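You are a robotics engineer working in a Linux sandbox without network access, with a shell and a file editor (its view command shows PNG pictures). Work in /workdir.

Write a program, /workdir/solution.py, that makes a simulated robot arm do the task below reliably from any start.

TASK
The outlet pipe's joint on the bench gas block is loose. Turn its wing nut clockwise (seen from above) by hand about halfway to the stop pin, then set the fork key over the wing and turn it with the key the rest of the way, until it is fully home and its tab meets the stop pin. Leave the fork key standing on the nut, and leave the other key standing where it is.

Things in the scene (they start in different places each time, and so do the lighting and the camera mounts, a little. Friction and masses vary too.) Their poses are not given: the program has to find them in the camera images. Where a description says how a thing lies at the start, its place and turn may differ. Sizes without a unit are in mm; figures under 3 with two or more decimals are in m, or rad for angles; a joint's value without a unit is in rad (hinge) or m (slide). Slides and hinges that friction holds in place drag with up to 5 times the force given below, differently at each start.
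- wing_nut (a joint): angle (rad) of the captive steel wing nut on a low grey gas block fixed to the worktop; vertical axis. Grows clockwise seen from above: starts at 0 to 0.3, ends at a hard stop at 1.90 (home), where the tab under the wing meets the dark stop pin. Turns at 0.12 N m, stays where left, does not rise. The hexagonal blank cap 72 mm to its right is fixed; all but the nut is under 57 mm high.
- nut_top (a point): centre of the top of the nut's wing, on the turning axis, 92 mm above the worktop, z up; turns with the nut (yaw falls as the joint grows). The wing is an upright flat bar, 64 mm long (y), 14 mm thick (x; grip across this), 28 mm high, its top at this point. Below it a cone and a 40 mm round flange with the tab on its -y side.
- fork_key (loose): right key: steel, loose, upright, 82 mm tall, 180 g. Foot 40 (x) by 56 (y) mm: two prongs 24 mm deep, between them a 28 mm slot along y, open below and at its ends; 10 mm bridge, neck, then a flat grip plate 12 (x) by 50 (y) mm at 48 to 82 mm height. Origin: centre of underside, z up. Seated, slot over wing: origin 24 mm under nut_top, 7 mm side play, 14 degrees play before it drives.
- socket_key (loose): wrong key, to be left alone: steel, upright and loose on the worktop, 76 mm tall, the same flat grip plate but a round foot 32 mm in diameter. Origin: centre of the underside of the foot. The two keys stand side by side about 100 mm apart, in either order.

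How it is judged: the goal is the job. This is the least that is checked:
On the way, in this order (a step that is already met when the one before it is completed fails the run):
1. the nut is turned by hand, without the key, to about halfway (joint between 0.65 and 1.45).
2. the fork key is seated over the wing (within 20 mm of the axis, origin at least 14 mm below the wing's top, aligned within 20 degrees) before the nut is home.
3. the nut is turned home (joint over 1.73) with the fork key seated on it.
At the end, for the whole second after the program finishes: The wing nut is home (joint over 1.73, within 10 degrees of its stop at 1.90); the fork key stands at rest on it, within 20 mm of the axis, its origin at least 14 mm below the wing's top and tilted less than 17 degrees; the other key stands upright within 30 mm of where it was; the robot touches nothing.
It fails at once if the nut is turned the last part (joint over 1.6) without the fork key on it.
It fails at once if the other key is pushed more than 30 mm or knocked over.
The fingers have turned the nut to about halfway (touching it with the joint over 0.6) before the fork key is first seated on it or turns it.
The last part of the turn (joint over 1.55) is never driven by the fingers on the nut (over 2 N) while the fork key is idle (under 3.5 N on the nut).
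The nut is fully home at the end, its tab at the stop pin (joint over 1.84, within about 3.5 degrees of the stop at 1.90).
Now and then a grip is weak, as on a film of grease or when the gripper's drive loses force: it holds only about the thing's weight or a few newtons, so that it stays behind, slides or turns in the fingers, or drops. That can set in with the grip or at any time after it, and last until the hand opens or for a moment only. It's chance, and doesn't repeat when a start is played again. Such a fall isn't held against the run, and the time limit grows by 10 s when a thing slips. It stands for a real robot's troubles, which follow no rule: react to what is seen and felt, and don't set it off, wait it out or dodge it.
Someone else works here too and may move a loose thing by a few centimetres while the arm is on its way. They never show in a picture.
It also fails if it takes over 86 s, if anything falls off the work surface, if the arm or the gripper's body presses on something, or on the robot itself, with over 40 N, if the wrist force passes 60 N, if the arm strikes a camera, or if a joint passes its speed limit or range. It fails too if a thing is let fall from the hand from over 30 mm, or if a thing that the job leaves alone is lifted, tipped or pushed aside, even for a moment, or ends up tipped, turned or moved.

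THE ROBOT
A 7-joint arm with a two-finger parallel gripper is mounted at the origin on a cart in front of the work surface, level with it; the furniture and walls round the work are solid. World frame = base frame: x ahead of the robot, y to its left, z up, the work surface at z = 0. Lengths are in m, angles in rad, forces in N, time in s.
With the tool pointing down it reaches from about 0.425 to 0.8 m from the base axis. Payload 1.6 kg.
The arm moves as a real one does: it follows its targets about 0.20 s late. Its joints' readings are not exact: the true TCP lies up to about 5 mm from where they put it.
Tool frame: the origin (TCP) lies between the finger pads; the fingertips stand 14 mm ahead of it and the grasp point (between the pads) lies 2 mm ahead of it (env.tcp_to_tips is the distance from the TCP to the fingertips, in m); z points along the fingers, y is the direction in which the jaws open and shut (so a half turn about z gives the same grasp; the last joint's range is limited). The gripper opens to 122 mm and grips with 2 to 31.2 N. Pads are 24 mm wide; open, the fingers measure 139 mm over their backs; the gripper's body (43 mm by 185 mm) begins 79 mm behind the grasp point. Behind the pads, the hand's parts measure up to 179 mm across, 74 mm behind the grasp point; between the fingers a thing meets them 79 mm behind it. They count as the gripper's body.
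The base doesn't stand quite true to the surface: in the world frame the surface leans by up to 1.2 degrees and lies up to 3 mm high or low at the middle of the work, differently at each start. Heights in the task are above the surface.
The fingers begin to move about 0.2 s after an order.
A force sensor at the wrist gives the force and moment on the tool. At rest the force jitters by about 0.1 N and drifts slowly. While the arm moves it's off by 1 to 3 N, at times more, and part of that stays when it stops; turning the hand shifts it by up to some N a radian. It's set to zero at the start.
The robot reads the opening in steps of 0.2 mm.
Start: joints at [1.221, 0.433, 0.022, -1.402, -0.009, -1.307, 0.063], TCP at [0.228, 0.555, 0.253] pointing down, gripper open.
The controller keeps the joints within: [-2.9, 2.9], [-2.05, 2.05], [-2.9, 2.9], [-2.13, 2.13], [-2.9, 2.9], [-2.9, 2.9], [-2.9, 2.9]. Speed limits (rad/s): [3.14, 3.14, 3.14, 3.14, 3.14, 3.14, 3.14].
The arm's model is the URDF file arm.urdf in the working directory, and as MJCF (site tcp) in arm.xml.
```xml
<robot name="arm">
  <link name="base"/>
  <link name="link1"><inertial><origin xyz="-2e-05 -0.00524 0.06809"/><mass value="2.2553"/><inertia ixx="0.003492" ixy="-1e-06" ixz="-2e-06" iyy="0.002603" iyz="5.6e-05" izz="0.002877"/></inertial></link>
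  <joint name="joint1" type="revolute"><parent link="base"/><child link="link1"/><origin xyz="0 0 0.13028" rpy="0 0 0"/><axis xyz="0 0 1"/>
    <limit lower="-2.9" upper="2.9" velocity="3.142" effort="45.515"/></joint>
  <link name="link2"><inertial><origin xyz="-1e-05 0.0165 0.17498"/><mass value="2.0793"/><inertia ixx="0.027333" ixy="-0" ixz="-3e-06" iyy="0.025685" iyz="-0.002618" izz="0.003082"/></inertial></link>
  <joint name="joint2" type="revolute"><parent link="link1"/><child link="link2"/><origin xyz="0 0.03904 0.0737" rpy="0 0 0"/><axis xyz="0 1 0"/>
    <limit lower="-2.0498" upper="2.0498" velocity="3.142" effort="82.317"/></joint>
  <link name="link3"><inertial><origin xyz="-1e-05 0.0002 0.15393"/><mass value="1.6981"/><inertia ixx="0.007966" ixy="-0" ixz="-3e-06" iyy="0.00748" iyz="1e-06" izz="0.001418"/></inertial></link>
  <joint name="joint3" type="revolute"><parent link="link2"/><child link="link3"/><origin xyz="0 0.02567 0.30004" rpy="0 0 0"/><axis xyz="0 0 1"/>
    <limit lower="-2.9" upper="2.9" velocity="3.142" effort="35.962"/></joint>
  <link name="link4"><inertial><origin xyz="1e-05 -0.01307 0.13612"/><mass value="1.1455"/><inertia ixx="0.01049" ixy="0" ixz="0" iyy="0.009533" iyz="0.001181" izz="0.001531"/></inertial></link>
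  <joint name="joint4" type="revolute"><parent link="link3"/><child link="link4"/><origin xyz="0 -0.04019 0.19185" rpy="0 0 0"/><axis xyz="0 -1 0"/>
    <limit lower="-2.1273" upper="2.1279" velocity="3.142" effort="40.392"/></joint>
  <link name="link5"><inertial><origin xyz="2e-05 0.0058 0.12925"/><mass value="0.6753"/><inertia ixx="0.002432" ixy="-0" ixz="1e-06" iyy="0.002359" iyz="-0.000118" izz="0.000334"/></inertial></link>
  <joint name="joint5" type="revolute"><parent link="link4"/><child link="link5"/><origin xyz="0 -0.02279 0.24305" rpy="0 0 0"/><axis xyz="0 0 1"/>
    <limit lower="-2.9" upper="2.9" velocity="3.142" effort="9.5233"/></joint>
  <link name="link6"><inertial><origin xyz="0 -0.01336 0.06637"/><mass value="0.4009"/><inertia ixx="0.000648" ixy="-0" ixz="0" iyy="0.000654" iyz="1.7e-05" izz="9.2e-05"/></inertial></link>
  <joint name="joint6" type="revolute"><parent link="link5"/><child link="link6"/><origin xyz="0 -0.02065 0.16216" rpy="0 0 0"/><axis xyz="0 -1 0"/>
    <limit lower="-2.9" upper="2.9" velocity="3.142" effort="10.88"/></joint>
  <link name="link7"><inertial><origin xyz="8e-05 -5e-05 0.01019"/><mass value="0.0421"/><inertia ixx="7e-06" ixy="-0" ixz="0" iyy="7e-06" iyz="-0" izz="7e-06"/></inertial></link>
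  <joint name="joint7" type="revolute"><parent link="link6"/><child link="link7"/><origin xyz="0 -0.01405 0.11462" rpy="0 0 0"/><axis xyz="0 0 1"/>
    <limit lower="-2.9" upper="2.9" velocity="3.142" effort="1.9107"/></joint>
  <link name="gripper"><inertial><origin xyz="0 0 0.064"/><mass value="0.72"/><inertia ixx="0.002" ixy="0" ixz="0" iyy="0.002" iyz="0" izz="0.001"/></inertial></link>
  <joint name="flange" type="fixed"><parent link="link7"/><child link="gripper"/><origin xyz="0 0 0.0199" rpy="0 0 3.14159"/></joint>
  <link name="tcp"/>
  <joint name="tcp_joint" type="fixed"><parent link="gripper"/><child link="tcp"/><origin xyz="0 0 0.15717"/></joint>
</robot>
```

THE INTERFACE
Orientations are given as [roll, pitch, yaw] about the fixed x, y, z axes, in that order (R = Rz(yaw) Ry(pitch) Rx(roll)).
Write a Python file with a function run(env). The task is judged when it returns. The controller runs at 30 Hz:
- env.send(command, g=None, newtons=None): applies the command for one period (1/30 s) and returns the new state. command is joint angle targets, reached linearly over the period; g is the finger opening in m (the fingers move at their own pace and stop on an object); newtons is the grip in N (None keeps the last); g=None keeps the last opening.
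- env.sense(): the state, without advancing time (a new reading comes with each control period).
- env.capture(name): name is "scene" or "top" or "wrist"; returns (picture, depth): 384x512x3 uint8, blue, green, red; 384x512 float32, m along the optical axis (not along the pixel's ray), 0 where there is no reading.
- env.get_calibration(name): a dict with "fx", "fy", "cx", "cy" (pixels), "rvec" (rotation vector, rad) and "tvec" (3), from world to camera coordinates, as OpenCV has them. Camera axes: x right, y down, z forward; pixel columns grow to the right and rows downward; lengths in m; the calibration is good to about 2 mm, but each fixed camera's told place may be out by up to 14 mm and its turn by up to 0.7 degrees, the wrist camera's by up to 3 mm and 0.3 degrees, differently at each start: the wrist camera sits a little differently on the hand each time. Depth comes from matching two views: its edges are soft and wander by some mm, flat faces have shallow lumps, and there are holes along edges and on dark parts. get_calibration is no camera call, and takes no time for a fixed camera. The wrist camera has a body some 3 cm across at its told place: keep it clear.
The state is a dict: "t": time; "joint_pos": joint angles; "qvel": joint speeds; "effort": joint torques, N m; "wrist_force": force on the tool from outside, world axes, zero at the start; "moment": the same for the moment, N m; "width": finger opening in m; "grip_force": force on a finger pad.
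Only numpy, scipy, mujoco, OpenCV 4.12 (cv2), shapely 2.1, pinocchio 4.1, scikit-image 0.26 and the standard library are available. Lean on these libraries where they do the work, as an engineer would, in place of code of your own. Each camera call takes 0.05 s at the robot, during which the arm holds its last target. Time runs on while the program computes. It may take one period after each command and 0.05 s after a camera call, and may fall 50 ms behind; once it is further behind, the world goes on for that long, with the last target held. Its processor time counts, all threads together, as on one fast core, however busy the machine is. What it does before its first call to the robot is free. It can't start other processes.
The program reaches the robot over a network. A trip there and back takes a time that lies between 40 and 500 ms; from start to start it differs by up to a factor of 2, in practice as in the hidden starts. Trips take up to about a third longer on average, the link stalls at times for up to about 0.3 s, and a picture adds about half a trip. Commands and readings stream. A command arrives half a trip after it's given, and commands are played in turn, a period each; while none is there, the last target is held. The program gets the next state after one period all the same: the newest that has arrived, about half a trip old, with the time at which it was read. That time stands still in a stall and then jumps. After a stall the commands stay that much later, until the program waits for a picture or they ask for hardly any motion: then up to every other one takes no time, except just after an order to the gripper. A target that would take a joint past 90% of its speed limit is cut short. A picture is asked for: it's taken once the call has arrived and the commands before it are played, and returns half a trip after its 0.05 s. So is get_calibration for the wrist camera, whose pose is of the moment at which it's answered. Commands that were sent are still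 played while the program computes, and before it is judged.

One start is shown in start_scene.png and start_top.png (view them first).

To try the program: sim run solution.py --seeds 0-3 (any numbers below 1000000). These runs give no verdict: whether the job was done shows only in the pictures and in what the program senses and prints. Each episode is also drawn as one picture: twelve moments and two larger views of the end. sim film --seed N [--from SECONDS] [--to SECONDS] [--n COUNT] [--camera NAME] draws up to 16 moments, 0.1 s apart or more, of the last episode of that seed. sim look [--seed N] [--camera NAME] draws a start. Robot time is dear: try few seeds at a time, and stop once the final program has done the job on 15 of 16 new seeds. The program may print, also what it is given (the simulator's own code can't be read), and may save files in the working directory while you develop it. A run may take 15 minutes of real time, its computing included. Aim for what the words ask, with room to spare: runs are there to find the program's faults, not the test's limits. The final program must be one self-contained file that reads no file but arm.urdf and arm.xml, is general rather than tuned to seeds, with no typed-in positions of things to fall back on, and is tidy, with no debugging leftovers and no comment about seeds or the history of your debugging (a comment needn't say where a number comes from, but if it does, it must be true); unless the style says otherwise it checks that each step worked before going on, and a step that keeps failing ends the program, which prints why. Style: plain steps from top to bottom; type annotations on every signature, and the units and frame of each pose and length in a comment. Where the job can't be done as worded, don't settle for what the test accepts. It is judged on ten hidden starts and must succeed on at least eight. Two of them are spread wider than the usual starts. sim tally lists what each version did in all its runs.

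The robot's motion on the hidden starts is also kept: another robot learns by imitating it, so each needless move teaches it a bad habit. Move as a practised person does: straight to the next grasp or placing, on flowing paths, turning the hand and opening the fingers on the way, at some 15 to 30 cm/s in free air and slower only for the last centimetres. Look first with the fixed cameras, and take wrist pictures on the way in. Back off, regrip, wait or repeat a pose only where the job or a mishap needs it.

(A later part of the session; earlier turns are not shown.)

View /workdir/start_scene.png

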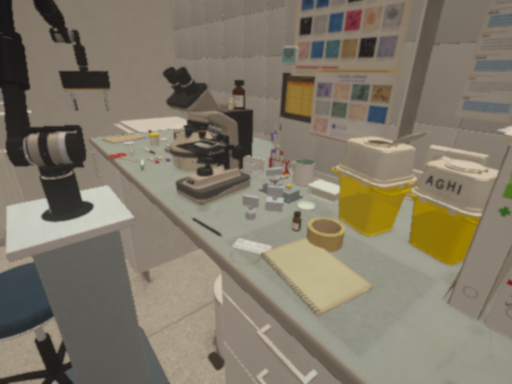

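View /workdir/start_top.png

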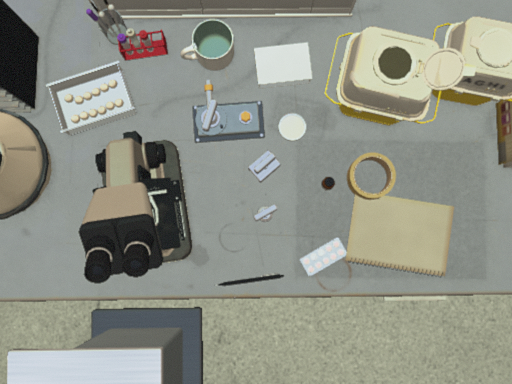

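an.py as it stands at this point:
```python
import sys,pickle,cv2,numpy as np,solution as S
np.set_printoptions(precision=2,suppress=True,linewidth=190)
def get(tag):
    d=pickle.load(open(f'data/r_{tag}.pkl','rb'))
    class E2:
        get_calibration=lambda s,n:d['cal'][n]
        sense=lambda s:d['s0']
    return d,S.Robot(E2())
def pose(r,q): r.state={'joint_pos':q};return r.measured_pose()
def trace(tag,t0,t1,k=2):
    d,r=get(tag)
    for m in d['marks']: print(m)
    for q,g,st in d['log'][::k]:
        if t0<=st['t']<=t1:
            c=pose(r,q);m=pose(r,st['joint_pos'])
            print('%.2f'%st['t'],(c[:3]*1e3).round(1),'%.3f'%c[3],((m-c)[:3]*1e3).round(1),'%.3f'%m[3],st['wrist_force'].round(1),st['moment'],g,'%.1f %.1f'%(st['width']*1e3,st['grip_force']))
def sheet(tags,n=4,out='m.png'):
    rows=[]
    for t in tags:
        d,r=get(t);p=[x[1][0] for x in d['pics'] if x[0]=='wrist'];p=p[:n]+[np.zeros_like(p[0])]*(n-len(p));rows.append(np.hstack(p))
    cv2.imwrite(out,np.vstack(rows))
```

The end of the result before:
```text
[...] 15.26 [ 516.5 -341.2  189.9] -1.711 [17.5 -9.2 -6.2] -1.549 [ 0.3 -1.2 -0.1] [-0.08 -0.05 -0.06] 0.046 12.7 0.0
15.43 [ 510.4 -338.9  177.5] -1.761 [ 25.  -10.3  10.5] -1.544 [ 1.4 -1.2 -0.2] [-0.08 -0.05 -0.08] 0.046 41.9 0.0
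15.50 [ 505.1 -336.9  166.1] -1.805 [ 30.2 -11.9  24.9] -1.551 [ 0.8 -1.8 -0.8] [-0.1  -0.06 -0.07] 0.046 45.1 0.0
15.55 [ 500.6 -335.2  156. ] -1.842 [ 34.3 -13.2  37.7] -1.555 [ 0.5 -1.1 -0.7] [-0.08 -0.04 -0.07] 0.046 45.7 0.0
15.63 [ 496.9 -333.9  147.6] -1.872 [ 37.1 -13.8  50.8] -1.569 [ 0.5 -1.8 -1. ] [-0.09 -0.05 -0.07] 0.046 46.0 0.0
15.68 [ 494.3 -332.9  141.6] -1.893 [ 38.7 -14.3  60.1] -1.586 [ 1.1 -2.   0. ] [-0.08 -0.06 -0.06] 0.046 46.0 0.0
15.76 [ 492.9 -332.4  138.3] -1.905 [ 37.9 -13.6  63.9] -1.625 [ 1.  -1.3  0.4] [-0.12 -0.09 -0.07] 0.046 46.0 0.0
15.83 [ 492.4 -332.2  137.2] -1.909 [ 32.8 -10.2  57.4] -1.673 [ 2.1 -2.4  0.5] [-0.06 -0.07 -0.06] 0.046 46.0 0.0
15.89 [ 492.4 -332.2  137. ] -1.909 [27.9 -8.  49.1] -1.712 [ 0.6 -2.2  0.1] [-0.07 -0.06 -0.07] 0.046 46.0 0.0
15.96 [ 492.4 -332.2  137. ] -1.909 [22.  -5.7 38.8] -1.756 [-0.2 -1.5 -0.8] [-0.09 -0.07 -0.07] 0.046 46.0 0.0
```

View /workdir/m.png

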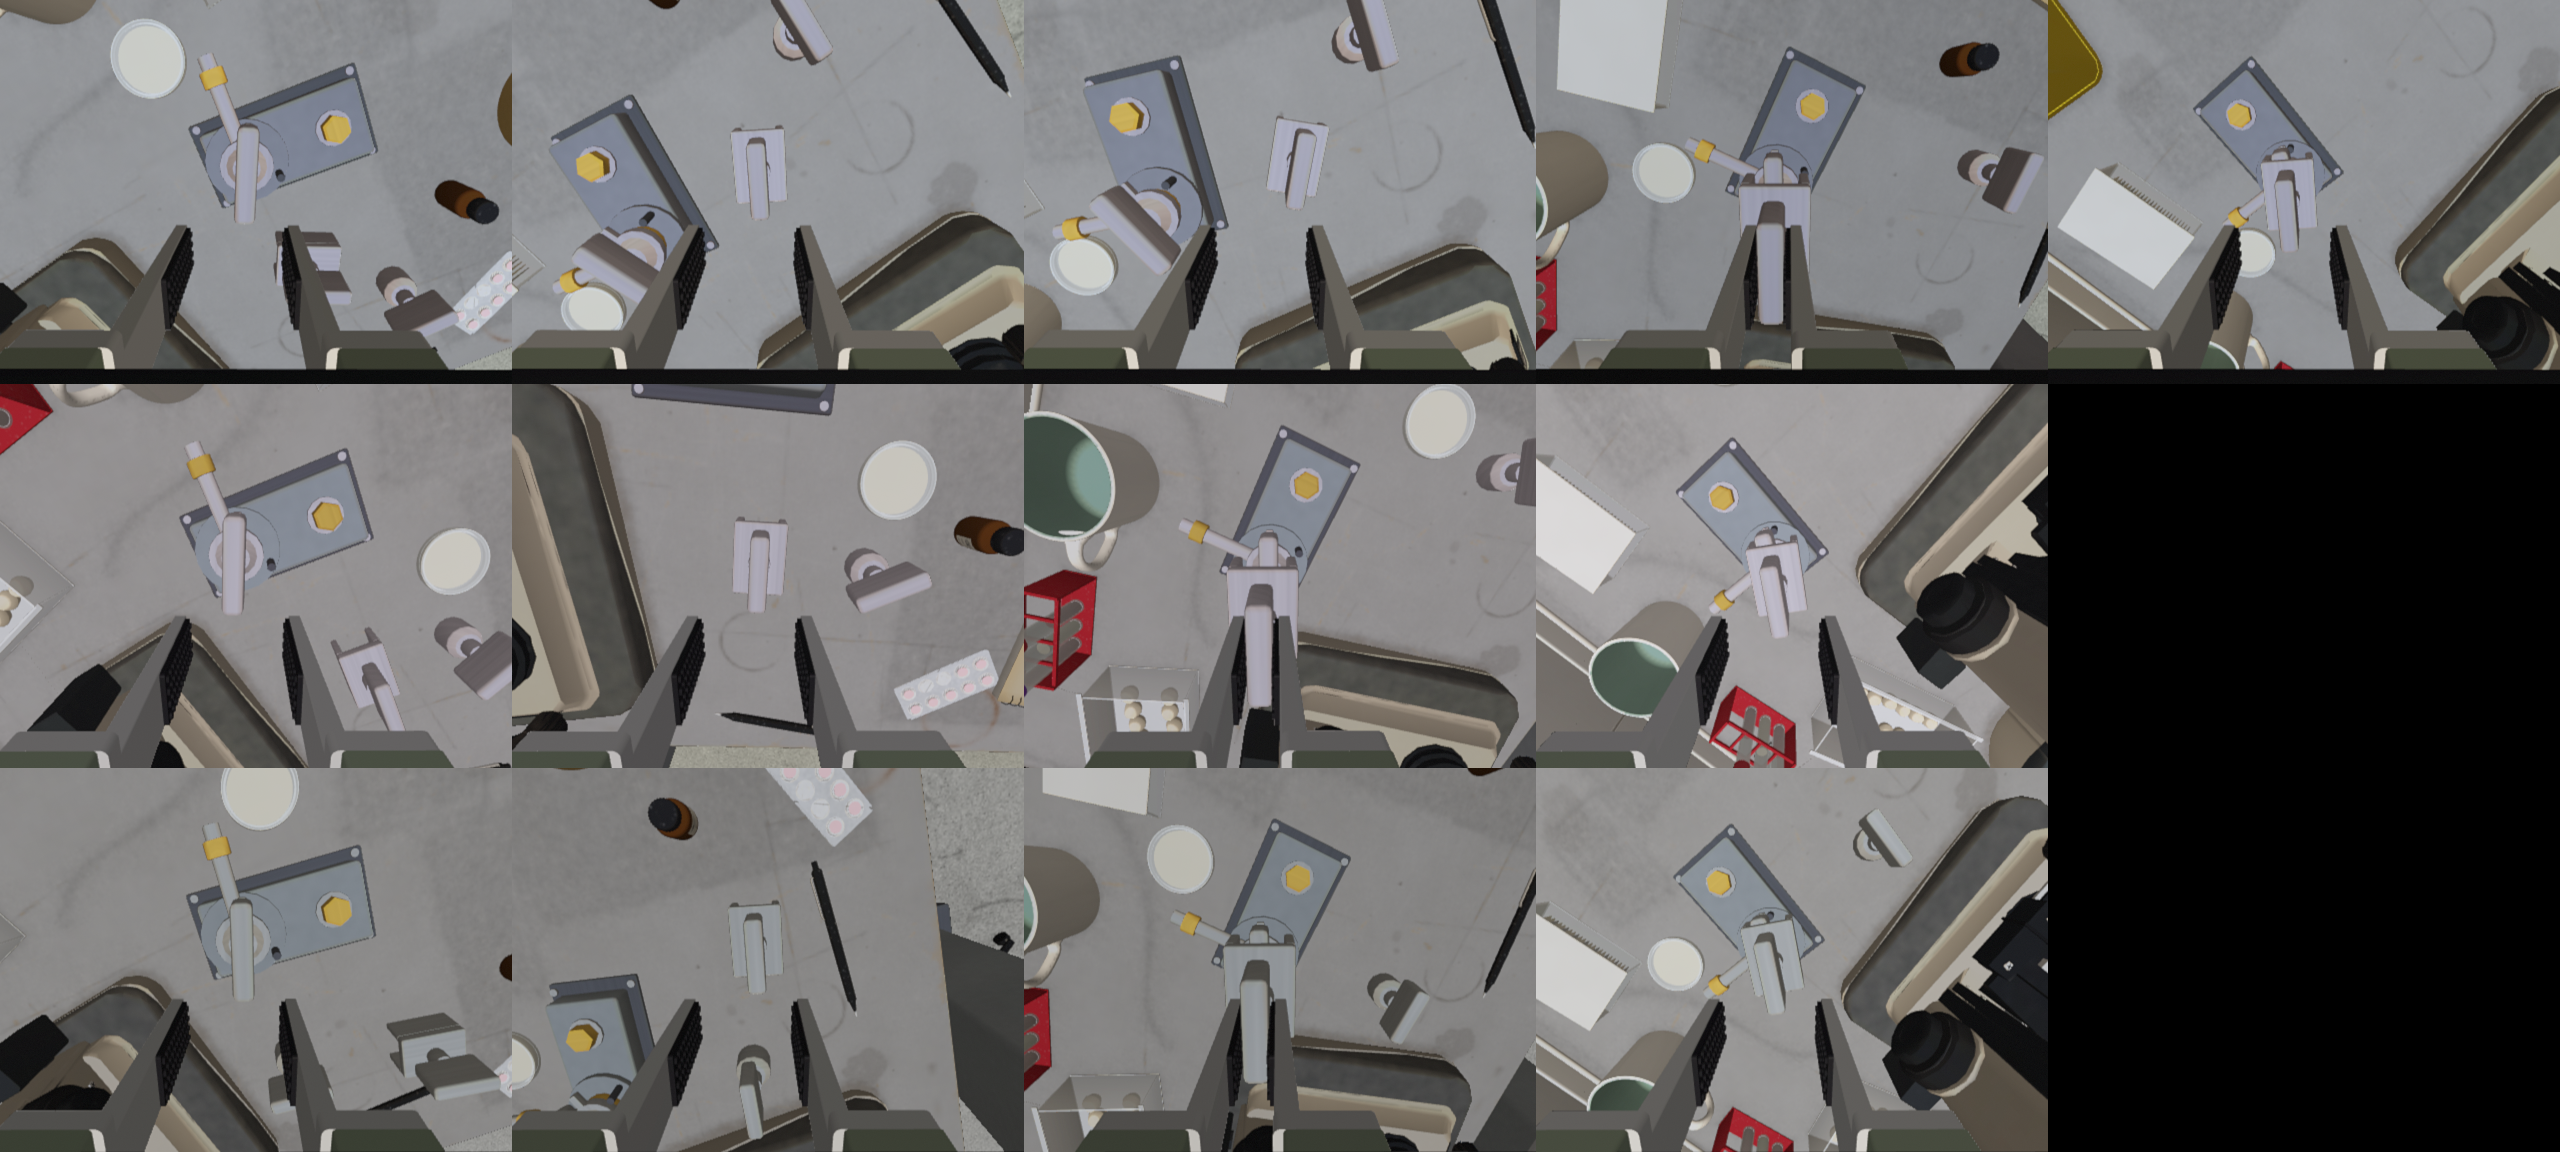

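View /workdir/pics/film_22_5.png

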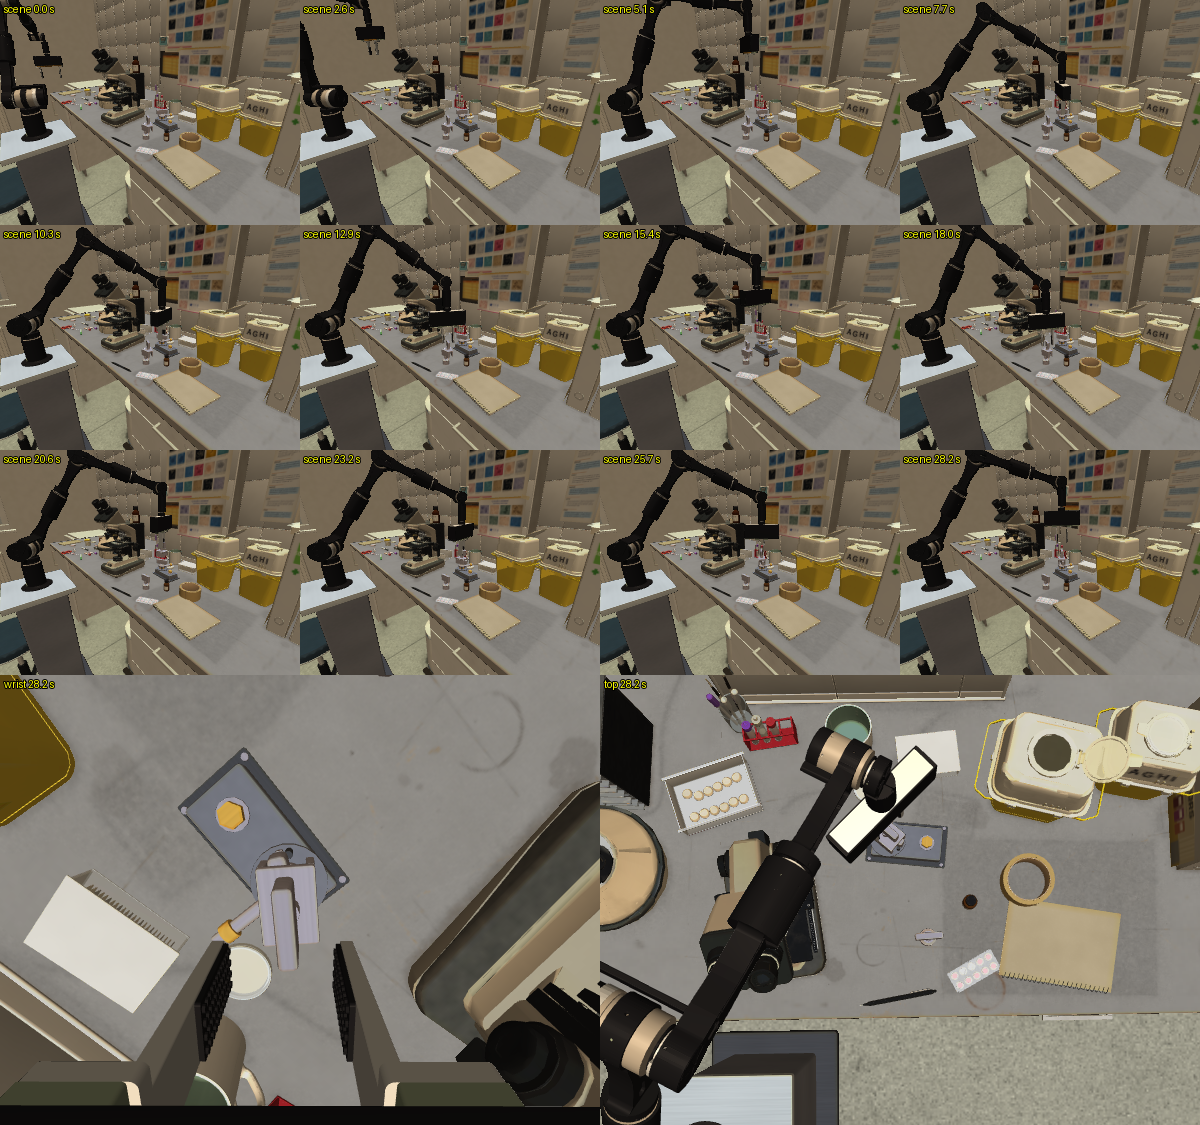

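```bash
cd /workdir; python -c "
from an import *
trace('0.38481',20.5,24,3);trace('0.38247',21,24.4,3)
tags='0.36181 0.34655 0.35145 0.38481 0.38247 0.36435 0.34458 0.36393'.split()
o=[]
for t in tags:
    d,r=get(t);l=d['pics'][-1][1][0];o.append(cv2.resize(l[120:260,185:305],None,fx=4,fy=4,interpolation=cv2.INTER_CUBIC))
    print(t,d['marks'][0][3][17:],d['marks'][-1][3],[round(s['t'],1) for q,g,s in d['log'] if g==0 and 11<s['width']*1e3<15 and s['grip_force']<25][:8])
cv2.imwrite('m.png',np.vstack([np.hstack(o[:4]),np.hstack(o[4:])]))" | grep -v "^\['"
```

View /workdir/m.png

```text
20.57 [ 615.9 -258.7  139.4] -2.361 [ 3.2 -0.3  0.2] -2.287 [ 3.  -4.4 -2.6] [-0.52 -0.84  0.5 ] 0.0 12.0 31.1
20.67 [ 615.9 -258.7  139.4] -2.371 [ 3.2 -0.3  0.3] -2.297 [ 3.5 -4.6 -3.5] [-0.59 -1.05  0.5 ] 0.0 12.0 31.1
20.77 [ 615.9 -258.7  139.4] -2.381 [ 3.2 -0.4  0.3] -2.306 [ 3.8 -4.6 -3.5] [-0.6  -1.06  0.49] 0.0 12.0 31.1
20.88 [ 615.9 -258.7  139.4] -2.391 [ 3.3 -0.4  0.3] -2.315 [ 3.6 -4.6 -3.5] [-0.59 -1.08  0.51] 0.0 12.0 31.1
20.98 [ 615.9 -258.7  139.4] -2.401 [ 3.3 -0.4  0.3] -2.325 [ 3.7 -4.2 -3.5] [-0.6  -1.1   0.51] 0.0 12.0 31.1
21.07 [ 615.9 -258.7  139.4] -2.411 [ 3.4 -0.4  0.3] -2.335 [ 4.  -4.7 -3.9] [-0.62 -1.12  0.51] 0.0 12.0 31.1
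21.17 [ 615.9 -258.7  139.4] -2.421 [ 3.4 -0.5  0.3] -2.344 [ 4.  -4.7 -3.8] [-0.61 -1.14  0.5 ] 0.0 12.0 31.1
21.27 [ 615.9 -258.7  139.4] -2.431 [ 3.4 -0.5  0.3] -2.354 [ 4.2 -4.4 -3.8] [-0.6  -1.16  0.53] 0.0 12.0 31.1
21.38 [ 615.9 -258.7  139.4] -2.441 [ 3.4 -0.5  0.3] -2.359 [ 4.4 -4.4 -3.5] [-0.56 -1.15  0.63] 0.0 12.0 31.2
21.48 [ 616.  -258.7  139.4] -2.447 [ 3.4 -0.5  0.4] -2.364 [ 4.1 -4.3 -3.5] [-0.53 -1.13  0.73] 0.0 12.0 31.3
21.57 [ 616.  -258.7  139.4] -2.368 [ 3.4 -0.5  0.3] -2.370 [ 4.  -4.4 -3.5] [-0.49 -1.13  0.82] 0.0 12.0 31.4
21.68 [ 616.  -258.7  139.4] -2.342 [ 3.4 -0.4  0.4] -2.375 [ 4.1 -4.2 -3.5] [-0.46 -1.11  0.88] 0.046 12.1 31.6
21.77 [ 616.  -258.7  139.4] -2.342 [ 3.4 -0.4  0.3] -2.382 [ 3.9 -4.2 -3.4] [-0.43 -1.1   0.96] 0.046 12.1 31.9
21.87 [ 616.  -258.7  141. ] -2.342 [ 3.4 -0.4 -1.3] -2.388 [ 4.  -4.2 -3.3] [-0.39 -1.1   1.02] 0.046 12.1 32.1
21.97 [ 616.  -258.7  151.1] -2.342 [  3.4  -0.4 -11.4] -2.392 [ 3.7 -3.9 -3. ] [-0.36 -1.07  1.05] 0.046 12.3 32.4
22.07 [ 616.  -258.7  169.9] -2.342 [  3.4  -0.4 -30.2] -2.377 [ 3.5 -3.9 -2.9] [-0.39 -1.07  0.88] 0.046 12.1 31.6
22.17 [ 616.  -258.7  188.6] -2.342 [  3.5  -0.4 -48.9] -2.359 [ 3.7 -4.3 -2.8] [-0.51 -1.1   0.57] 0.046 12.0 31.1
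22.26 [ 616.  -258.7  202. ] -2.342 [ -0.6   2.9 -62.7] -2.372 [-1.3 -0.3 -0.3] [ 0.06 -0.04  0.03] 0.046 16.1 0.1
22.37 [ 616.  -258.7  208.2] -2.342 [  0.1   1.8 -68.7] -2.355 [-2.2 -3.4  1.4] [-0.15  0.08  0.06] 0.046 34.7 0.0
22.47 [ 616.  -258.7  209.3] -2.342 [ -3.1   3.3 -70. ] -2.348 [-1.2 -0.7 -0.1] [0.01 0.03 0.05] 0.046 44.6 0.0
22.57 [ 616.  -258.7  209.4] -2.342 [ -3.4   2.8 -62.4] -2.345 [-1.8 -1.7 -0.1] [-0.07  0.06  0.05] 0.046 45.8 0.0
22.68 [ 616.  -258.7  209.4] -2.342 [ -1.5   1.6 -42.9] -2.344 [-1.8 -0.7  0.4] [-0.05  0.04  0.06] 0.046 46.0 0.0
22.77 [ 616.  -258.7  209.4] -2.342 [ -0.8   1.3 -27.7] -2.344 [-1.7 -1.8  1.3] [-0.05  0.05  0.06] 0.046 46.0 0.0
21.01 [ 569.5 -281.9  140. ] -2.427 [ 7.4 -0.7  0.8] -2.340 [ 6.2 -3.2 -3.6] [-0.61 -1.63  0.35] 0.0 11.8 31.1
21.10 [ 569.6 -281.9  140. ] -2.437 [ 7.4 -0.8  0.8] -2.350 [ 6.  -3.6 -3.6] [-0.61 -1.64  0.34] 0.0 11.8 31.1
21.20 [ 569.7 -281.9  140. ] -2.447 [ 7.3 -0.8  0.9] -2.360 [ 6.4 -3.8 -3.6] [-0.66 -1.68  0.35] 0.0 11.8 31.1
21.30 [ 569.8 -281.9  140. ] -2.457 [ 7.3 -0.8  0.8] -2.370 [ 6.5 -3.6 -3.7] [-0.68 -1.7   0.35] 0.0 11.8 31.1
21.40 [ 569.9 -281.9  140. ] -2.467 [ 7.2 -0.9  0.9] -2.380 [ 6.5 -3.7 -3.6] [-0.69 -1.71  0.35] 0.0 11.8 31.1
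21.51 [ 570.  -281.9  140. ] -2.477 [ 7.2 -1.   0.9] -2.391 [ 6.3 -3.6 -2.9] [-0.67 -1.7   0.35] 0.0 11.8 31.1
21.61 [ 570.  -281.9  140. ] -2.487 [ 7.2 -1.   0.9] -2.401 [ 6.4 -3.5 -3.2] [-0.65 -1.67  0.35] 0.0 11.8 31.1
21.70 [ 570.1 -281.9  140. ] -2.497 [ 7.2 -1.1  0.9] -2.410 [ 6.3 -3.7 -2.8] [-0.65 -1.65  0.37] 0.0 11.8 31.1
21.81 [ 570.2 -281.9  140. ] -2.507 [ 7.1 -1.1  0.9] -2.415 [ 6.1 -3.6 -2.7] [-0.63 -1.62  0.48] 0.0 12.0 31.2
21.91 [ 570.2 -281.9  140. ] -2.451 [ 7.1 -1.1  0.9] -2.420 [ 6.2 -3.2 -2.7] [-0.6  -1.56  0.58] 0.0 12.0 31.2
22.01 [ 570.2 -281.9  140. ] -2.395 [ 7.1 -1.1  0.9] -2.426 [ 5.9 -3.  -2.4] [-0.57 -1.51  0.68] 0.046 12.0 31.3
22.09 [ 570.2 -281.9  140. ] -2.395 [ 7.1 -1.   0.9] -2.431 [ 5.7 -3.3 -2.3] [-0.57 -1.47  0.76] 0.046 12.0 31.5
22.21 [ 570.2 -281.9  140.5] -2.395 [ 7.2 -1.   0.4] -2.438 [ 5.4 -3.1 -2.2] [-0.52 -1.43  0.84] 0.046 12.1 31.7
22.29 [ 570.2 -281.9  147.2] -2.395 [ 7.2 -1.  -6.3] -2.441 [ 5.5 -3.3 -2.2] [-0.48 -1.42  0.88] 0.046 12.1 31.8
22.41 [ 570.2 -281.9  163.8] -2.395 [  7.3  -1.  -22.9] -2.423 [ 5.9 -3.6 -2.1] [-0.58 -1.45  0.58] 0.046 12.0 31.2
22.50 [ 570.2 -281.9  183.4] -2.395 [  7.1  -1.  -42.6] -2.405 [ 5.1 -3.8 -2.1] [-0.65 -1.4   0.23] 0.046 11.8 31.1
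22.61 [ 570.2 -281.9  198.9] -2.395 [ -0.8   2.1 -59. ] -2.397 [-4.6 -0.4  1.5] [ 0.09  0.3  -0.  ] 0.046 18.5 0.0
22.71 [ 570.2 -281.9  207.6] -2.395 [  1.4   0.9 -66.9] -2.392 [-0.9 -0.4  0.8] [ 0.01  0.05 -0.  ] 0.046 36.3 0.0
22.78 [ 570.2 -281.9  209.9] -2.395 [ -2.    3.1 -70. ] -2.390 [-1.2  0.3 -1. ] [ 0.02  0.07 -0.01] 0.046 43.9 0.0
22.91 [ 570.2 -281.9  210. ] -2.395 [ -0.9   2.2 -60.5] -2.391 [-1.6  0.7 -0.9] [-0.02  0.03 -0.03] 0.046 45.8 0.0
23.00 [ 570.2 -281.9  210. ] -2.395 [  1.2   1.6 -44.3] -2.390 [-1.8 -0.3 -0.6] [ 0.01  0.02 -0.01] 0.046 46.0 0.0
23.08 [ 570.2 -281.9  210. ] -2.395 [  1.4   0.8 -30.3] -2.391 [-2.1 -0.7 -0.3] [-0.02  0.04 -0.01] 0.046 46.0 0.0
0.36181 array([ 0.57385413, -0.31481876,  0.09414111]), yaw=np.float64(-0.2571379157122675)), zero_yaw=np.float64(-0.09613160747715566), drag=0.0) Bar(top=array([ 0.57315123, -0.31434405,  0.15287765]), yaw=0.9415121844124354) []
0.34655 array([ 0.60865606, -0.30480948,  0.0906144 ]), yaw=np.float64(-0.5689971833839453)), zero_yaw=np.float64(-0.35551697728337506), drag=0.0) Bar(top=array([ 0.60863604, -0.30325225,  0.15140019]), yaw=-2.3722778333327614) [14.8]
0.35145 array([ 0.57662236, -0.34767805,  0.0910861 ]), yaw=np.float64(-0.5250378324441649)), zero_yaw=np.float64(-0.23432861374905478), drag=0.0) Bar(top=array([ 0.57634196, -0.34758041,  0.15061554]), yaw=0.8432240294989994) [8.2, 14.0, 14.0, 14.0, 14.1, 14.1, 14.1, 14.2]
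0.38481 array([ 0.61730992, -0.26237619,  0.09528107]), yaw=np.float64(-0.4789866310276929)), zero_yaw=np.float64(-0.20971118793511612), drag=0.0) Bar(top=array([ 0.61532986, -0.26023785,  0.15498506]), yaw=0.9329853031444013) []
0.38247 array([ 0.57159378, -0.28960591,  0.09644498]), yaw=np.float64(-0.3950529275276724)), zero_yaw=np.float64(-0.26623456503433607), drag=0.0) Bar(top=array([ 0.5673737 , -0.2877872 ,  0.15638869]), yaw=0.9264707392068574) []
0.36435 array([ 0.57052468, -0.35174034,  0.0899322 ]), yaw=np.float64(-0.04590706264342903)), zero_yaw=np.float64(-0.002350988872387161), drag=0.0) Bar(top=array([ 0.57144723, -0.34737746,  0.15176054]), yaw=1.1386409304132061) []
0.34458 array([ 0.47433929, -0.41632485,  0.09317784]), yaw=np.float64(-0.23298518958610348)), zero_yaw=np.float64(-0.008801325019754724), drag=0.0) Bar(top=array([ 0.47371642, -0.41654851,  0.15196539]), yaw=1.054020058486069) [14.7]
0.36393 array([ 0.6125471 , -0.31118589,  0.09004438]), yaw=np.float64(-0.5142470608386831)), zero_yaw=np.float64(-0.31377197883433694), drag=0.0) Bar(top=array([ 0.61262898, -0.30998763,  0.15032017]), yaw=-2.3597178125441545) [14.8]
```

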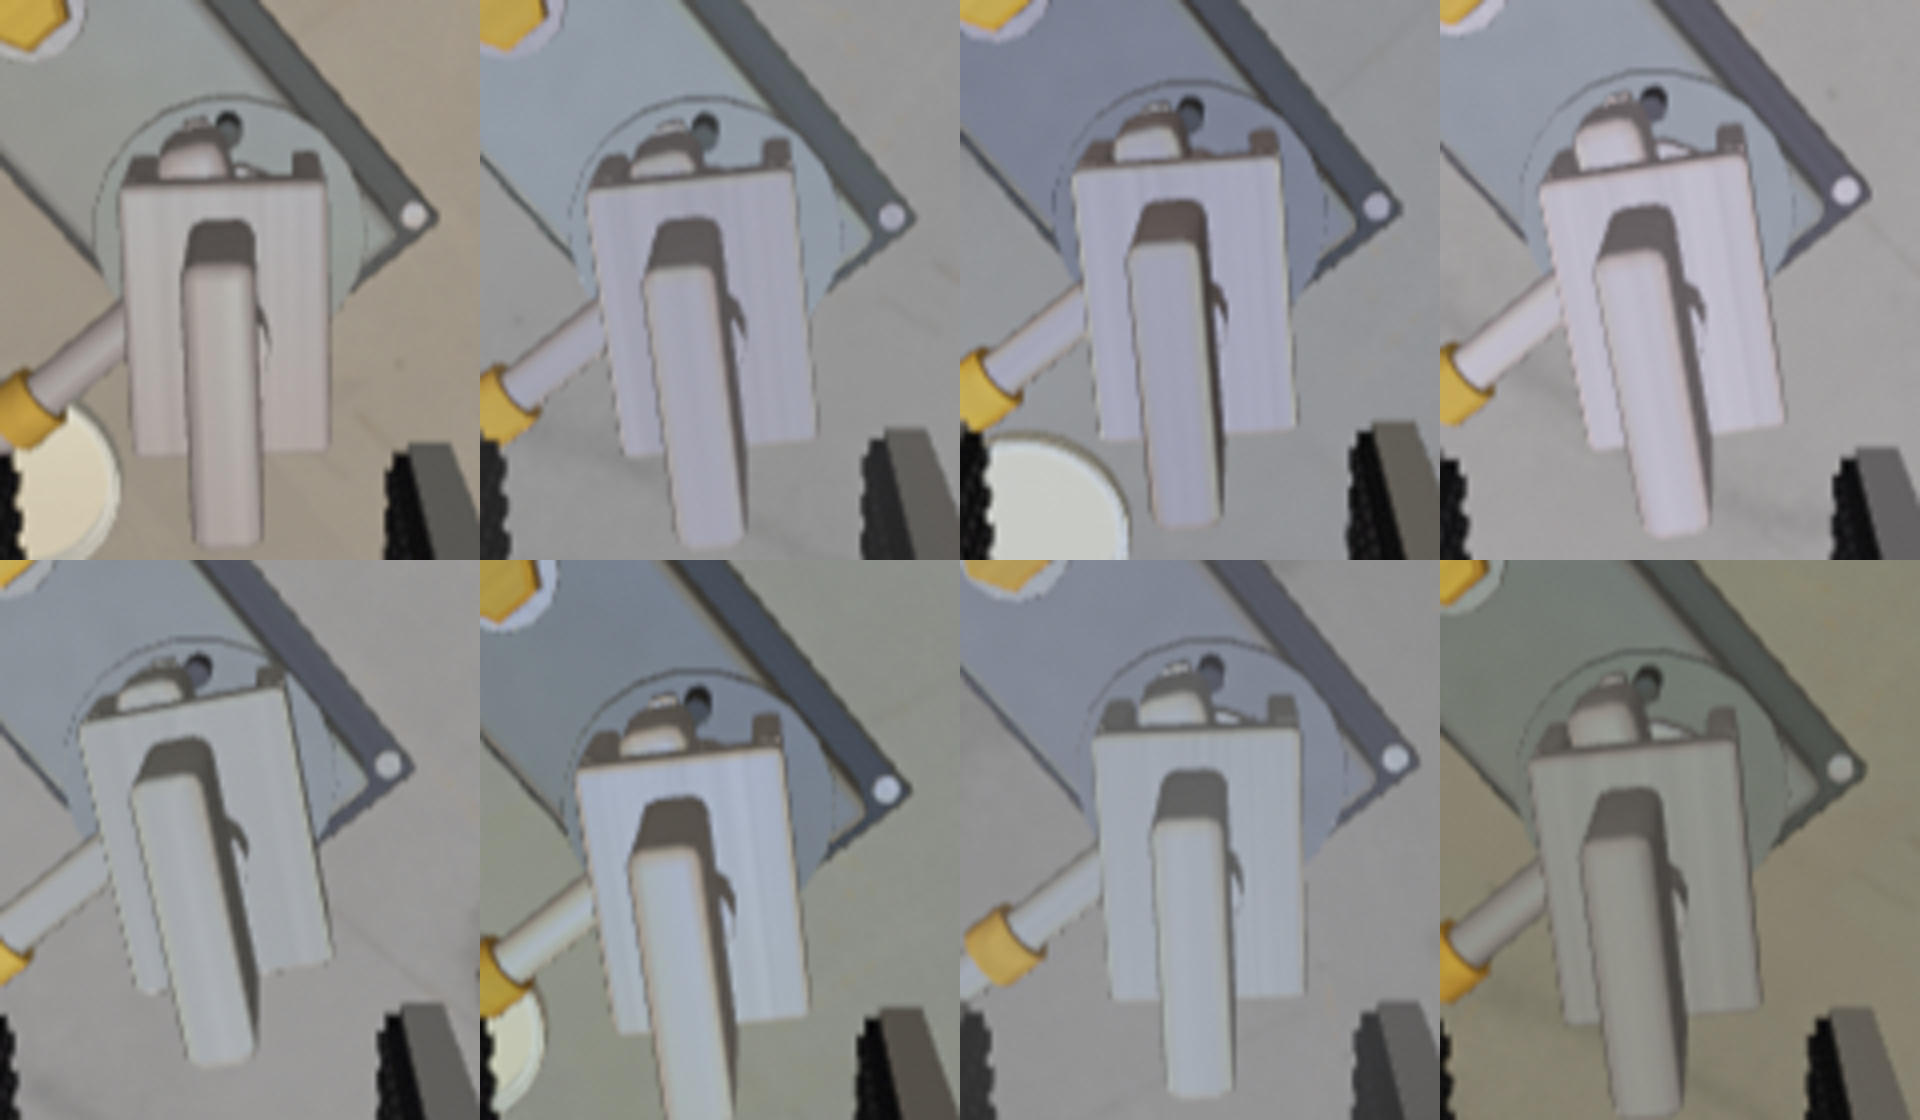

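```bash
cd /workdir; python -c "
from an import *
trace('0.38247',12,19.6,4)
tags='0.36181 0.34655 0.35145 0.38481 0.38247 0.36435 0.34458 0.36393'.split()
for t in tags:
    d,r=get(t);m=[m for m in d['marks'] if m[0]=='see_held_key'][0];print(t,m[3])
    W=[p for p in d['pics'] if p[0]=='wrist'];r.state=W[0][2];m0=r.mount.copy();r.trim_mount(S.transform(r.mount,S.back_project(W[0][1][1],r.lens)));print('  trim',(r.mount-m0)[:3,3]*1e3)
    P=S.transform(r.mount,S.back_project(W[-2][1][1],r.lens))*1e3
    x,y,z=np.moveaxis(P,-1,0);k=(abs(y)<3)&(abs(x)<50)&(z>-40)&(z<16);Q=P[k]
    print('  ',np.array([np.median(Q[abs(Q[:,0]-a)<1.5,2]) if (abs(Q[:,0]-a)<1.5).any() else 99 for a in range(-30,34,3)]).round(0))
    for p in W: print('   ',((pose(r,p[2]['joint_pos'])-pose(r,d['log'][p[3]-1][0]))*1e3).round(1),end='')
    print()
"
```

```text
['approach_nut', 0.8083, 0, 'Nut(wing=Bar(top=array([ 0.57159378, -0.28960591,  0.09644498]), yaw=np.float64(-0.3950529275276724)), zero_yaw=np.float64(-0.26623456503433607), drag=0.0)']
['turn_by_hand', 6.375, 149, 'None']
['take_hold', 6.375, 149, 'None']
['approach_key', 10.15, 263, '(Bar(top=array([ 0.41070207, -0.39298152,  0.08316327]), yaw=np.float64(-1.7660028314767584)), False)']
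['find_seated_key', 12.5167, 313, 'None']
['take_hold', 12.5167, 313, 'None']
['seat_key', 14.6417, 377, 'None']
['see_held_key', 17.0333, 431, 'array([ 0.00809616,  0.        , -0.0154704 ])']
['turn_home', 18.8083, 484, 'None']
['find_seated_key', 23.725, 614, 'Bar(top=array([ 0.5673737 , -0.2877872 ,  0.15638869]), yaw=0.9264707392068574)']
12.65 [ 414.  -381.2  140.8] -1.824 [0.7 0.9 0.6] -1.826 [-0.9  0.3 -0.1] [ 0.02  0.01 -0.02] 0.046 46.0 0.0
12.78 [ 412.7 -385.8  133. ] -1.801 [2.2 5.8 8.4] -1.825 [-1.3 -0.5  0.1] [-0.02  0.03 -0.01] 0.046 46.0 0.0
12.92 [ 411.3 -391.   116.3] -1.776 [ 5.1 12.3 25. ] -1.822 [-1.2 -0.2  0.2] [-0.    0.02 -0.  ] 0.046 46.0 0.0
13.05 [ 410.8 -392.6  100.7] -1.768 [ 4.3 12.8 40.7] -1.825 [-1.3 -0.6 -0.1] [ 0.    0.04 -0.02] 0.046 46.0 0.0
13.17 [ 410.7 -392.9   90.9] -1.767 [ 4.8 12.8 50.5] -1.819 [-1.  -0.1  0.3] [ 0.03 -0.   -0.02] 0.046 46.0 0.0
13.32 [ 410.7 -392.9   84. ] -1.766 [ 3.3  7.1 51.9] -1.799 [-0.2 -1.8 -0.3] [-0.02  0.03 -0.02] 0.046 46.0 0.0
13.45 [ 410.7 -393.    77.3] -1.766 [ 1.2  2.7 42.2] -1.781 [-0.4 -1.1 -0. ] [-0.02  0.04 -0.02] 0.046 46.0 0.0
13.57 [ 410.7 -393.    71.2] -1.766 [ 0.2  1.  33.4] -1.772 [-1.  -1.  -0.5] [-0.02  0.04 -0.04] 0.046 46.0 0.0
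13.72 [ 410.7 -393.    68.4] -1.766 [-0.   0.2 24.4] -1.768 [-1.5 -1.  -0.9] [-0.02  0.04 -0.03] 0.046 46.0 0.0
13.85 [ 410.7 -393.    68.2] -1.766 [ 0.1  0.1 16.8] -1.767 [-1.1 -0.6 -0.4] [-0.02  0.03 -0.02] 0.046 46.0 0.0
13.96 [ 410.7 -393.    68.2] -1.766 [ 0.1 -0.  11.3] -1.766 [-1.4 -0.8 -0.2] [-0.01  0.03 -0.02] 0.0 46.0 0.0
14.12 [ 410.7 -393.    68.2] -1.766 [0.  0.1 4.3] -1.766 [-1.4 -0.5 -0. ] [-0.01  0.03 -0.02] 0.0 46.0 0.0
14.24 [ 410.7 -393.    68.2] -1.766 [0.  0.1 1.4] -1.766 [-1.6 -0.8  0.2] [-0.01  0.02 -0.02] 0.0 46.0 0.0
14.38 [ 410.7 -393.    68.2] -1.766 [ 0.1 -0.   0.4] -1.766 [-1.2 -0.8 -0. ] [-0.01  0.03 -0.02] 0.0 46.0 0.0
14.52 [ 410.7 -393.    68.2] -1.766 [ 0.1 -0.   0.2] -1.766 [-1.4 -0.9  0. ] [-0.01  0.03 -0.02] 0.0 32.5 0.0
14.64 [ 410.7 -393.    68.2] -1.766 [-0.4  0.1  0.1] -1.769 [-1.  -0.5 -2.7] [ 0.06  0.01 -0.02] 0.0 11.8 31.0
14.78 [ 410.7 -393.    70. ] -1.766 [ 0.  -0.1 -1.8] -1.770 [-1.1 -0.7 -0.5] [ 0.04 -0.04 -0.01] 0.0 11.8 31.0
14.92 [ 411.4 -392.6   87.7] -1.764 [ -0.6  -0.5 -19.5] -1.769 [-1.  -0.8  0. ] [ 0.01 -0.02 -0.02] 0.0 11.8 31.0
15.04 [ 419.9 -387.1  117.8] -1.738 [ -9.1  -6.  -49.6] -1.769 [-1.2 -1.  -0.1] [-0.01  0.02 -0.02] 0.0 11.8 31.0
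15.18 [ 439.7 -374.3  141.9] -1.676 [-29.  -18.7 -73.7] -1.769 [-1.2 -0.8 -0.1] [ 0.02 -0.02 -0.02] 0.0 11.8 31.0
15.32 [ 463.5 -359.1  161.2] -1.602 [-53.5 -33.3 -92.9] -1.768 [ 0.2 -1.9 -0.8] [-0.14 -0.08 -0.02] 0.0 11.8 31.0
15.45 [ 488.5 -343.   177.7] -1.524 [-83.3 -45.6 -96.1] -1.766 [-2.2  0.7 -3.6] [-0.01  0.15 -0.01] 0.0 11.8 31.0
15.57 [ 514.4 -326.4  191.2] -1.444 [-101.2  -65.   -85.5] -1.751 [-2.1 -1.7 -1.8] [-0.05 -0.   -0.02] 0.0 11.8 31.0
15.71 [ 539.5 -310.2  199.7] -1.366 [-114.6  -71.6  -72.4] -1.710 [-0.8  0.2 -2.3] [ 0.03  0.18 -0.02] 0.0 11.8 31.0
15.85 [ 559.8 -297.2  198.8] -1.303 [-109.   -69.5  -50.7] -1.635 [-0.7 -0.5 -1. ] [-0.03  0.03 -0.01] 0.0 11.8 31.0
15.98 [ 569.9 -290.7  189. ] -1.271 [-92.  -59.2 -22.9] -1.555 [-3.  -0.5 -1.2] [-0.01  0.03 -0.02] 0.0 11.8 31.0
16.11 [ 571.6 -289.6  183.7] -1.266 [-69.1 -45.1   0.2] -1.480 [-1.8 -0.5 -1.2] [ 0.    0.03 -0.02] 0.0 11.8 31.0
16.25 [ 571.6 -289.6  183.4] -1.266 [-42.2 -27.8  11.5] -1.398 [-0.9 -0.3 -3. ] [ 0.05 -0.   -0.02] 0.0 11.8 31.0
16.38 [ 571.6 -289.6  183.4] -1.266 [-22.5 -15.2  13.1] -1.337 [-1.3 -0.8 -1.8] [ 0.02  0.   -0.02] 0.0 11.8 31.0
17.11 [ 571.6 -289.6  183.4] -1.266 [-0.2 -0.3  0.1] -1.267 [-0.9 -0.9 -2.1] [-0.01  0.03 -0.02] 0.0 11.8 31.0
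17.23 [ 571.  -287.8  181.4] -1.266 [ 0.5 -2.   2.1] -1.267 [-1.  -1.2 -2. ] [-0.01  0.02 -0.02] 0.0 11.8 31.0
17.38 [ 569.8 -283.9  173.8] -1.266 [ 1.8 -5.7  9.7] -1.266 [-1.1 -1.1 -1.9] [ 0.01  0.04 -0.02] 0.0 11.8 31.0
17.51 [ 569.3 -282.4  166.9] -1.266 [ 2.3 -7.2 16.6] -1.266 [-0.9 -0.9 -1.9] [-0.01  0.03 -0.02] 0.0 11.8 31.0
17.64 [ 569.2 -282.1  162.6] -1.266 [ 2.5 -7.5 20.9] -1.266 [-0.8 -1.1 -2. ] [-0.01  0.04 -0.02] 0.0 11.8 31.0
17.77 [ 569.2 -282.   158.6] -1.266 [ 4.2 -7.  24.4] -1.265 [-0.8 -0.6 -1.6] [-0.01  0.03 -0.02] 0.0 11.8 31.0
17.91 [ 569.2 -281.9  154.6] -1.266 [ 2.1 -3.1 21.6] -1.265 [-0.6 -0.1 -1.8] [ 0.01  0.02 -0.02] 0.0 11.8 31.0
18.04 [ 569.2 -281.9  150.6] -1.266 [ 0.5 -1.  18.8] -1.266 [-0.4 -1.4 -1.6] [-0.01  0.02 -0.01] 0.0 11.8 31.0
18.17 [ 569.2 -281.9  146.6] -1.266 [ 0.4 -0.5 17.9] -1.266 [-0.8 -0.6 -2. ] [-0.    0.04 -0.02] 0.0 11.8 31.0
18.31 [ 569.2 -281.9  142.7] -1.266 [ 0.2 -0.3 17. ] -1.266 [-0.9 -1.4 -1.8] [ 0.    0.02 -0.02] 0.0 11.8 31.0
18.42 [ 569.2 -281.9  140.3] -1.266 [ 0.1 -0.2 15.9] -1.266 [-1.1 -0.9 -1.7] [ 0.    0.02 -0.02] 0.0 11.8 31.0
18.57 [ 569.2 -281.9  140. ] -1.266 [ 0.  -0.1 11.4] -1.266 [-1.1 -0.8 -2. ] [-0.01  0.03 -0.03] 0.0 11.8 31.0
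18.71 [ 569.2 -281.9  140. ] -1.266 [ 0.  -0.   7.3] -1.266 [-1.2 -0.9 -1.6] [ 0.    0.02 -0.02] 0.0 11.8 31.0
18.84 [ 569.2 -281.9  140. ] -1.266 [-0.  -0.   3.6] -1.266 [-0.3 -0.7 -1.2] [-0.    0.02 -0.02] 0.0 11.8 31.0
18.98 [ 569.2 -281.9  140. ] -1.282 [-0.1  0.   1.1] -1.266 [-1.1 -0.9 -2.1] [-0.    0.02 -0.02] 0.0 11.8 31.0
19.09 [ 569.2 -281.9  140. ] -1.368 [ 0.  -0.   0.4] -1.266 [-0.6 -1.  -2.1] [-0.    0.03 -0.02] 0.0 11.8 31.0
19.23 [ 569.2 -281.9  140. ] -1.500 [ 0.  -0.   0.2] -1.266 [-1.  -1.1 -2. ] [-0.01  0.02 -0.  ] 0.0 11.8 31.0
19.38 [ 569.2 -281.9  140. ] -1.633 [ 0.  -0.   0.1] -1.269 [-0.9 -1.  -1.9] [ 0.    0.02 -0.02] 0.0 11.8 31.0
19.51 [ 569.2 -281.9  140. ] -1.766 [0. 0. 0.] -1.302 [-1.3 -0.5 -2.3] [-0.    0.04 -0.01] 0.0 11.8 31.0
0.36181 array([ 0.0001917 ,  0.        , -0.01587223])
  trim [-1.26 -0.25  0.  ]
   [ -9. -13. -16. -16. -16. -16. -16. -16. -16. -16. -16. -16. -15. -16. -16. -15. -16. -15.  -4.  99.  99.  99.]
    [1.8 2.7 0.8 5.6]    [1.5 1.7 0.3 2.5]    [ 0.4 -0.5  0.9 -0.7]    [-0.7 -0.9 -0.6 -2.5]
0.34655 array([ 0.00213936,  0.        , -0.01513216])
  trim [-1.82 -0.05  0.  ]
   [ -6.  -9. -13. -15. -15. -15. -15. -15. -15. -15. -15. -15. -15. -15. -15. -15. -15. -15.  -9.  -6.  99.  99.]
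    [-0.2 -0.4  1.1 -0.4]    [ 0.2  0.1  0.  -0.1]    [-2.  -2.   0.1 -3.5]    [-0.7 -0.9 -0.4 -1.6]
0.35145 array([ 0.00129289,  0.        , -0.01583928])
  trim [-3.52 -0.92  0.  ]
   [ -8. -10. -14. -16. -16. -16. -16. -16. -16. -16. -15. -15. -16. -15. -16. -15. -15. -15.  -5.  99.  99.  99.]
    [0.1 0.4 1.1 0.6]    [-0.5 -1.  -0.3 -1.8]    [1.  0.6 0.2 2.6]    [-1.  -0.6  0.  -2.3]    [-0.2 -0.  -0.8 -0.4]
0.38481 array([ 0.00394962,  0.        , -0.01492962])
  trim [-1.15 -0.99  0.  ]
   [ -4.  -6. -10. -14. -15. -15. -15. -15. -15. -15. -15. -15. -15. -14. -15. -14. -15. -14. -14.  -4.  99.  99.]
    [-0.3 -0.6  0.5 -1. ]    [ 0.6  0.5 -0.  -0.6]    [0.1 2.4 0.  2.3]    [-0.2  0.8 -1.3  0.7]
0.38247 array([ 0.00809616,  0.        , -0.0154704 ])
  trim [-1.15  0.79  0.  ]
   [ 99.  -2.  -6.  -9. -14. -15. -15. -16. -16. -15. -15. -15. -15. -15. -15. -15. -15. -15. -15. -15.  -6.  -9.]
    [0.4 0.3 0.5 0.7]    [ 3.8  3.7 -0.   9.5]    [-0.4 -0.5  0.1 -1.2]    [ 0.3  0.8 -0.5  2. ]
0.36435 array([ 0.002801  ,  0.        , -0.01555411])
  trim [-0.51  1.02  0.  ]
   [ -7.  -8. -13. -15. -15. -15. -15. -15. -15. -15. -15. -15. -15. -15. -15. -15. -15. -15. -15.  -2.  99.  99.]
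    [-0.  -0.6  1.4  0. ]    [0.5 0.1 0.1 1.2]    [-0.4  0.3  0.   0. ]    [-0.4 -0.2 -0.6 -1.2]
0.34458 array([-0.00141866,  0.        , -0.01397095])
  trim [-1.28 -1.18  0.  ]
   [ 99. -12. -13. -13. -13. -14. -13. -14. -14. -14. -14. -14. -14. -14. -14. -14. -14.  -5.  -3.  99.  99.  99.]
    [-0.7 -0.8  0.6 -1.7]    [ 0.1 -0.2 -0.4 -3.9]    [ 0.5  1.1 -0.   1.5]    [-0.1 -0.1 -0.6 -1.3]
0.36393 array([ 0.0025624 ,  0.        , -0.01566487])
  trim [0.66 1.78 0.  ]
   [-36.  -9. -13. -15. -16. -16. -16. -16. -16. -16. -15. -15. -15. -15. -15. -15. -15. -15. -14.  -3.  99.  99.]
    [-0.7 -1.6  1.5 -2.6]    [0.9 0.5 0.2 0.7]    [-0.8  0.2 -0.1 -1. ]    [-1.5 -0.6 -0.6 -2.3]
```

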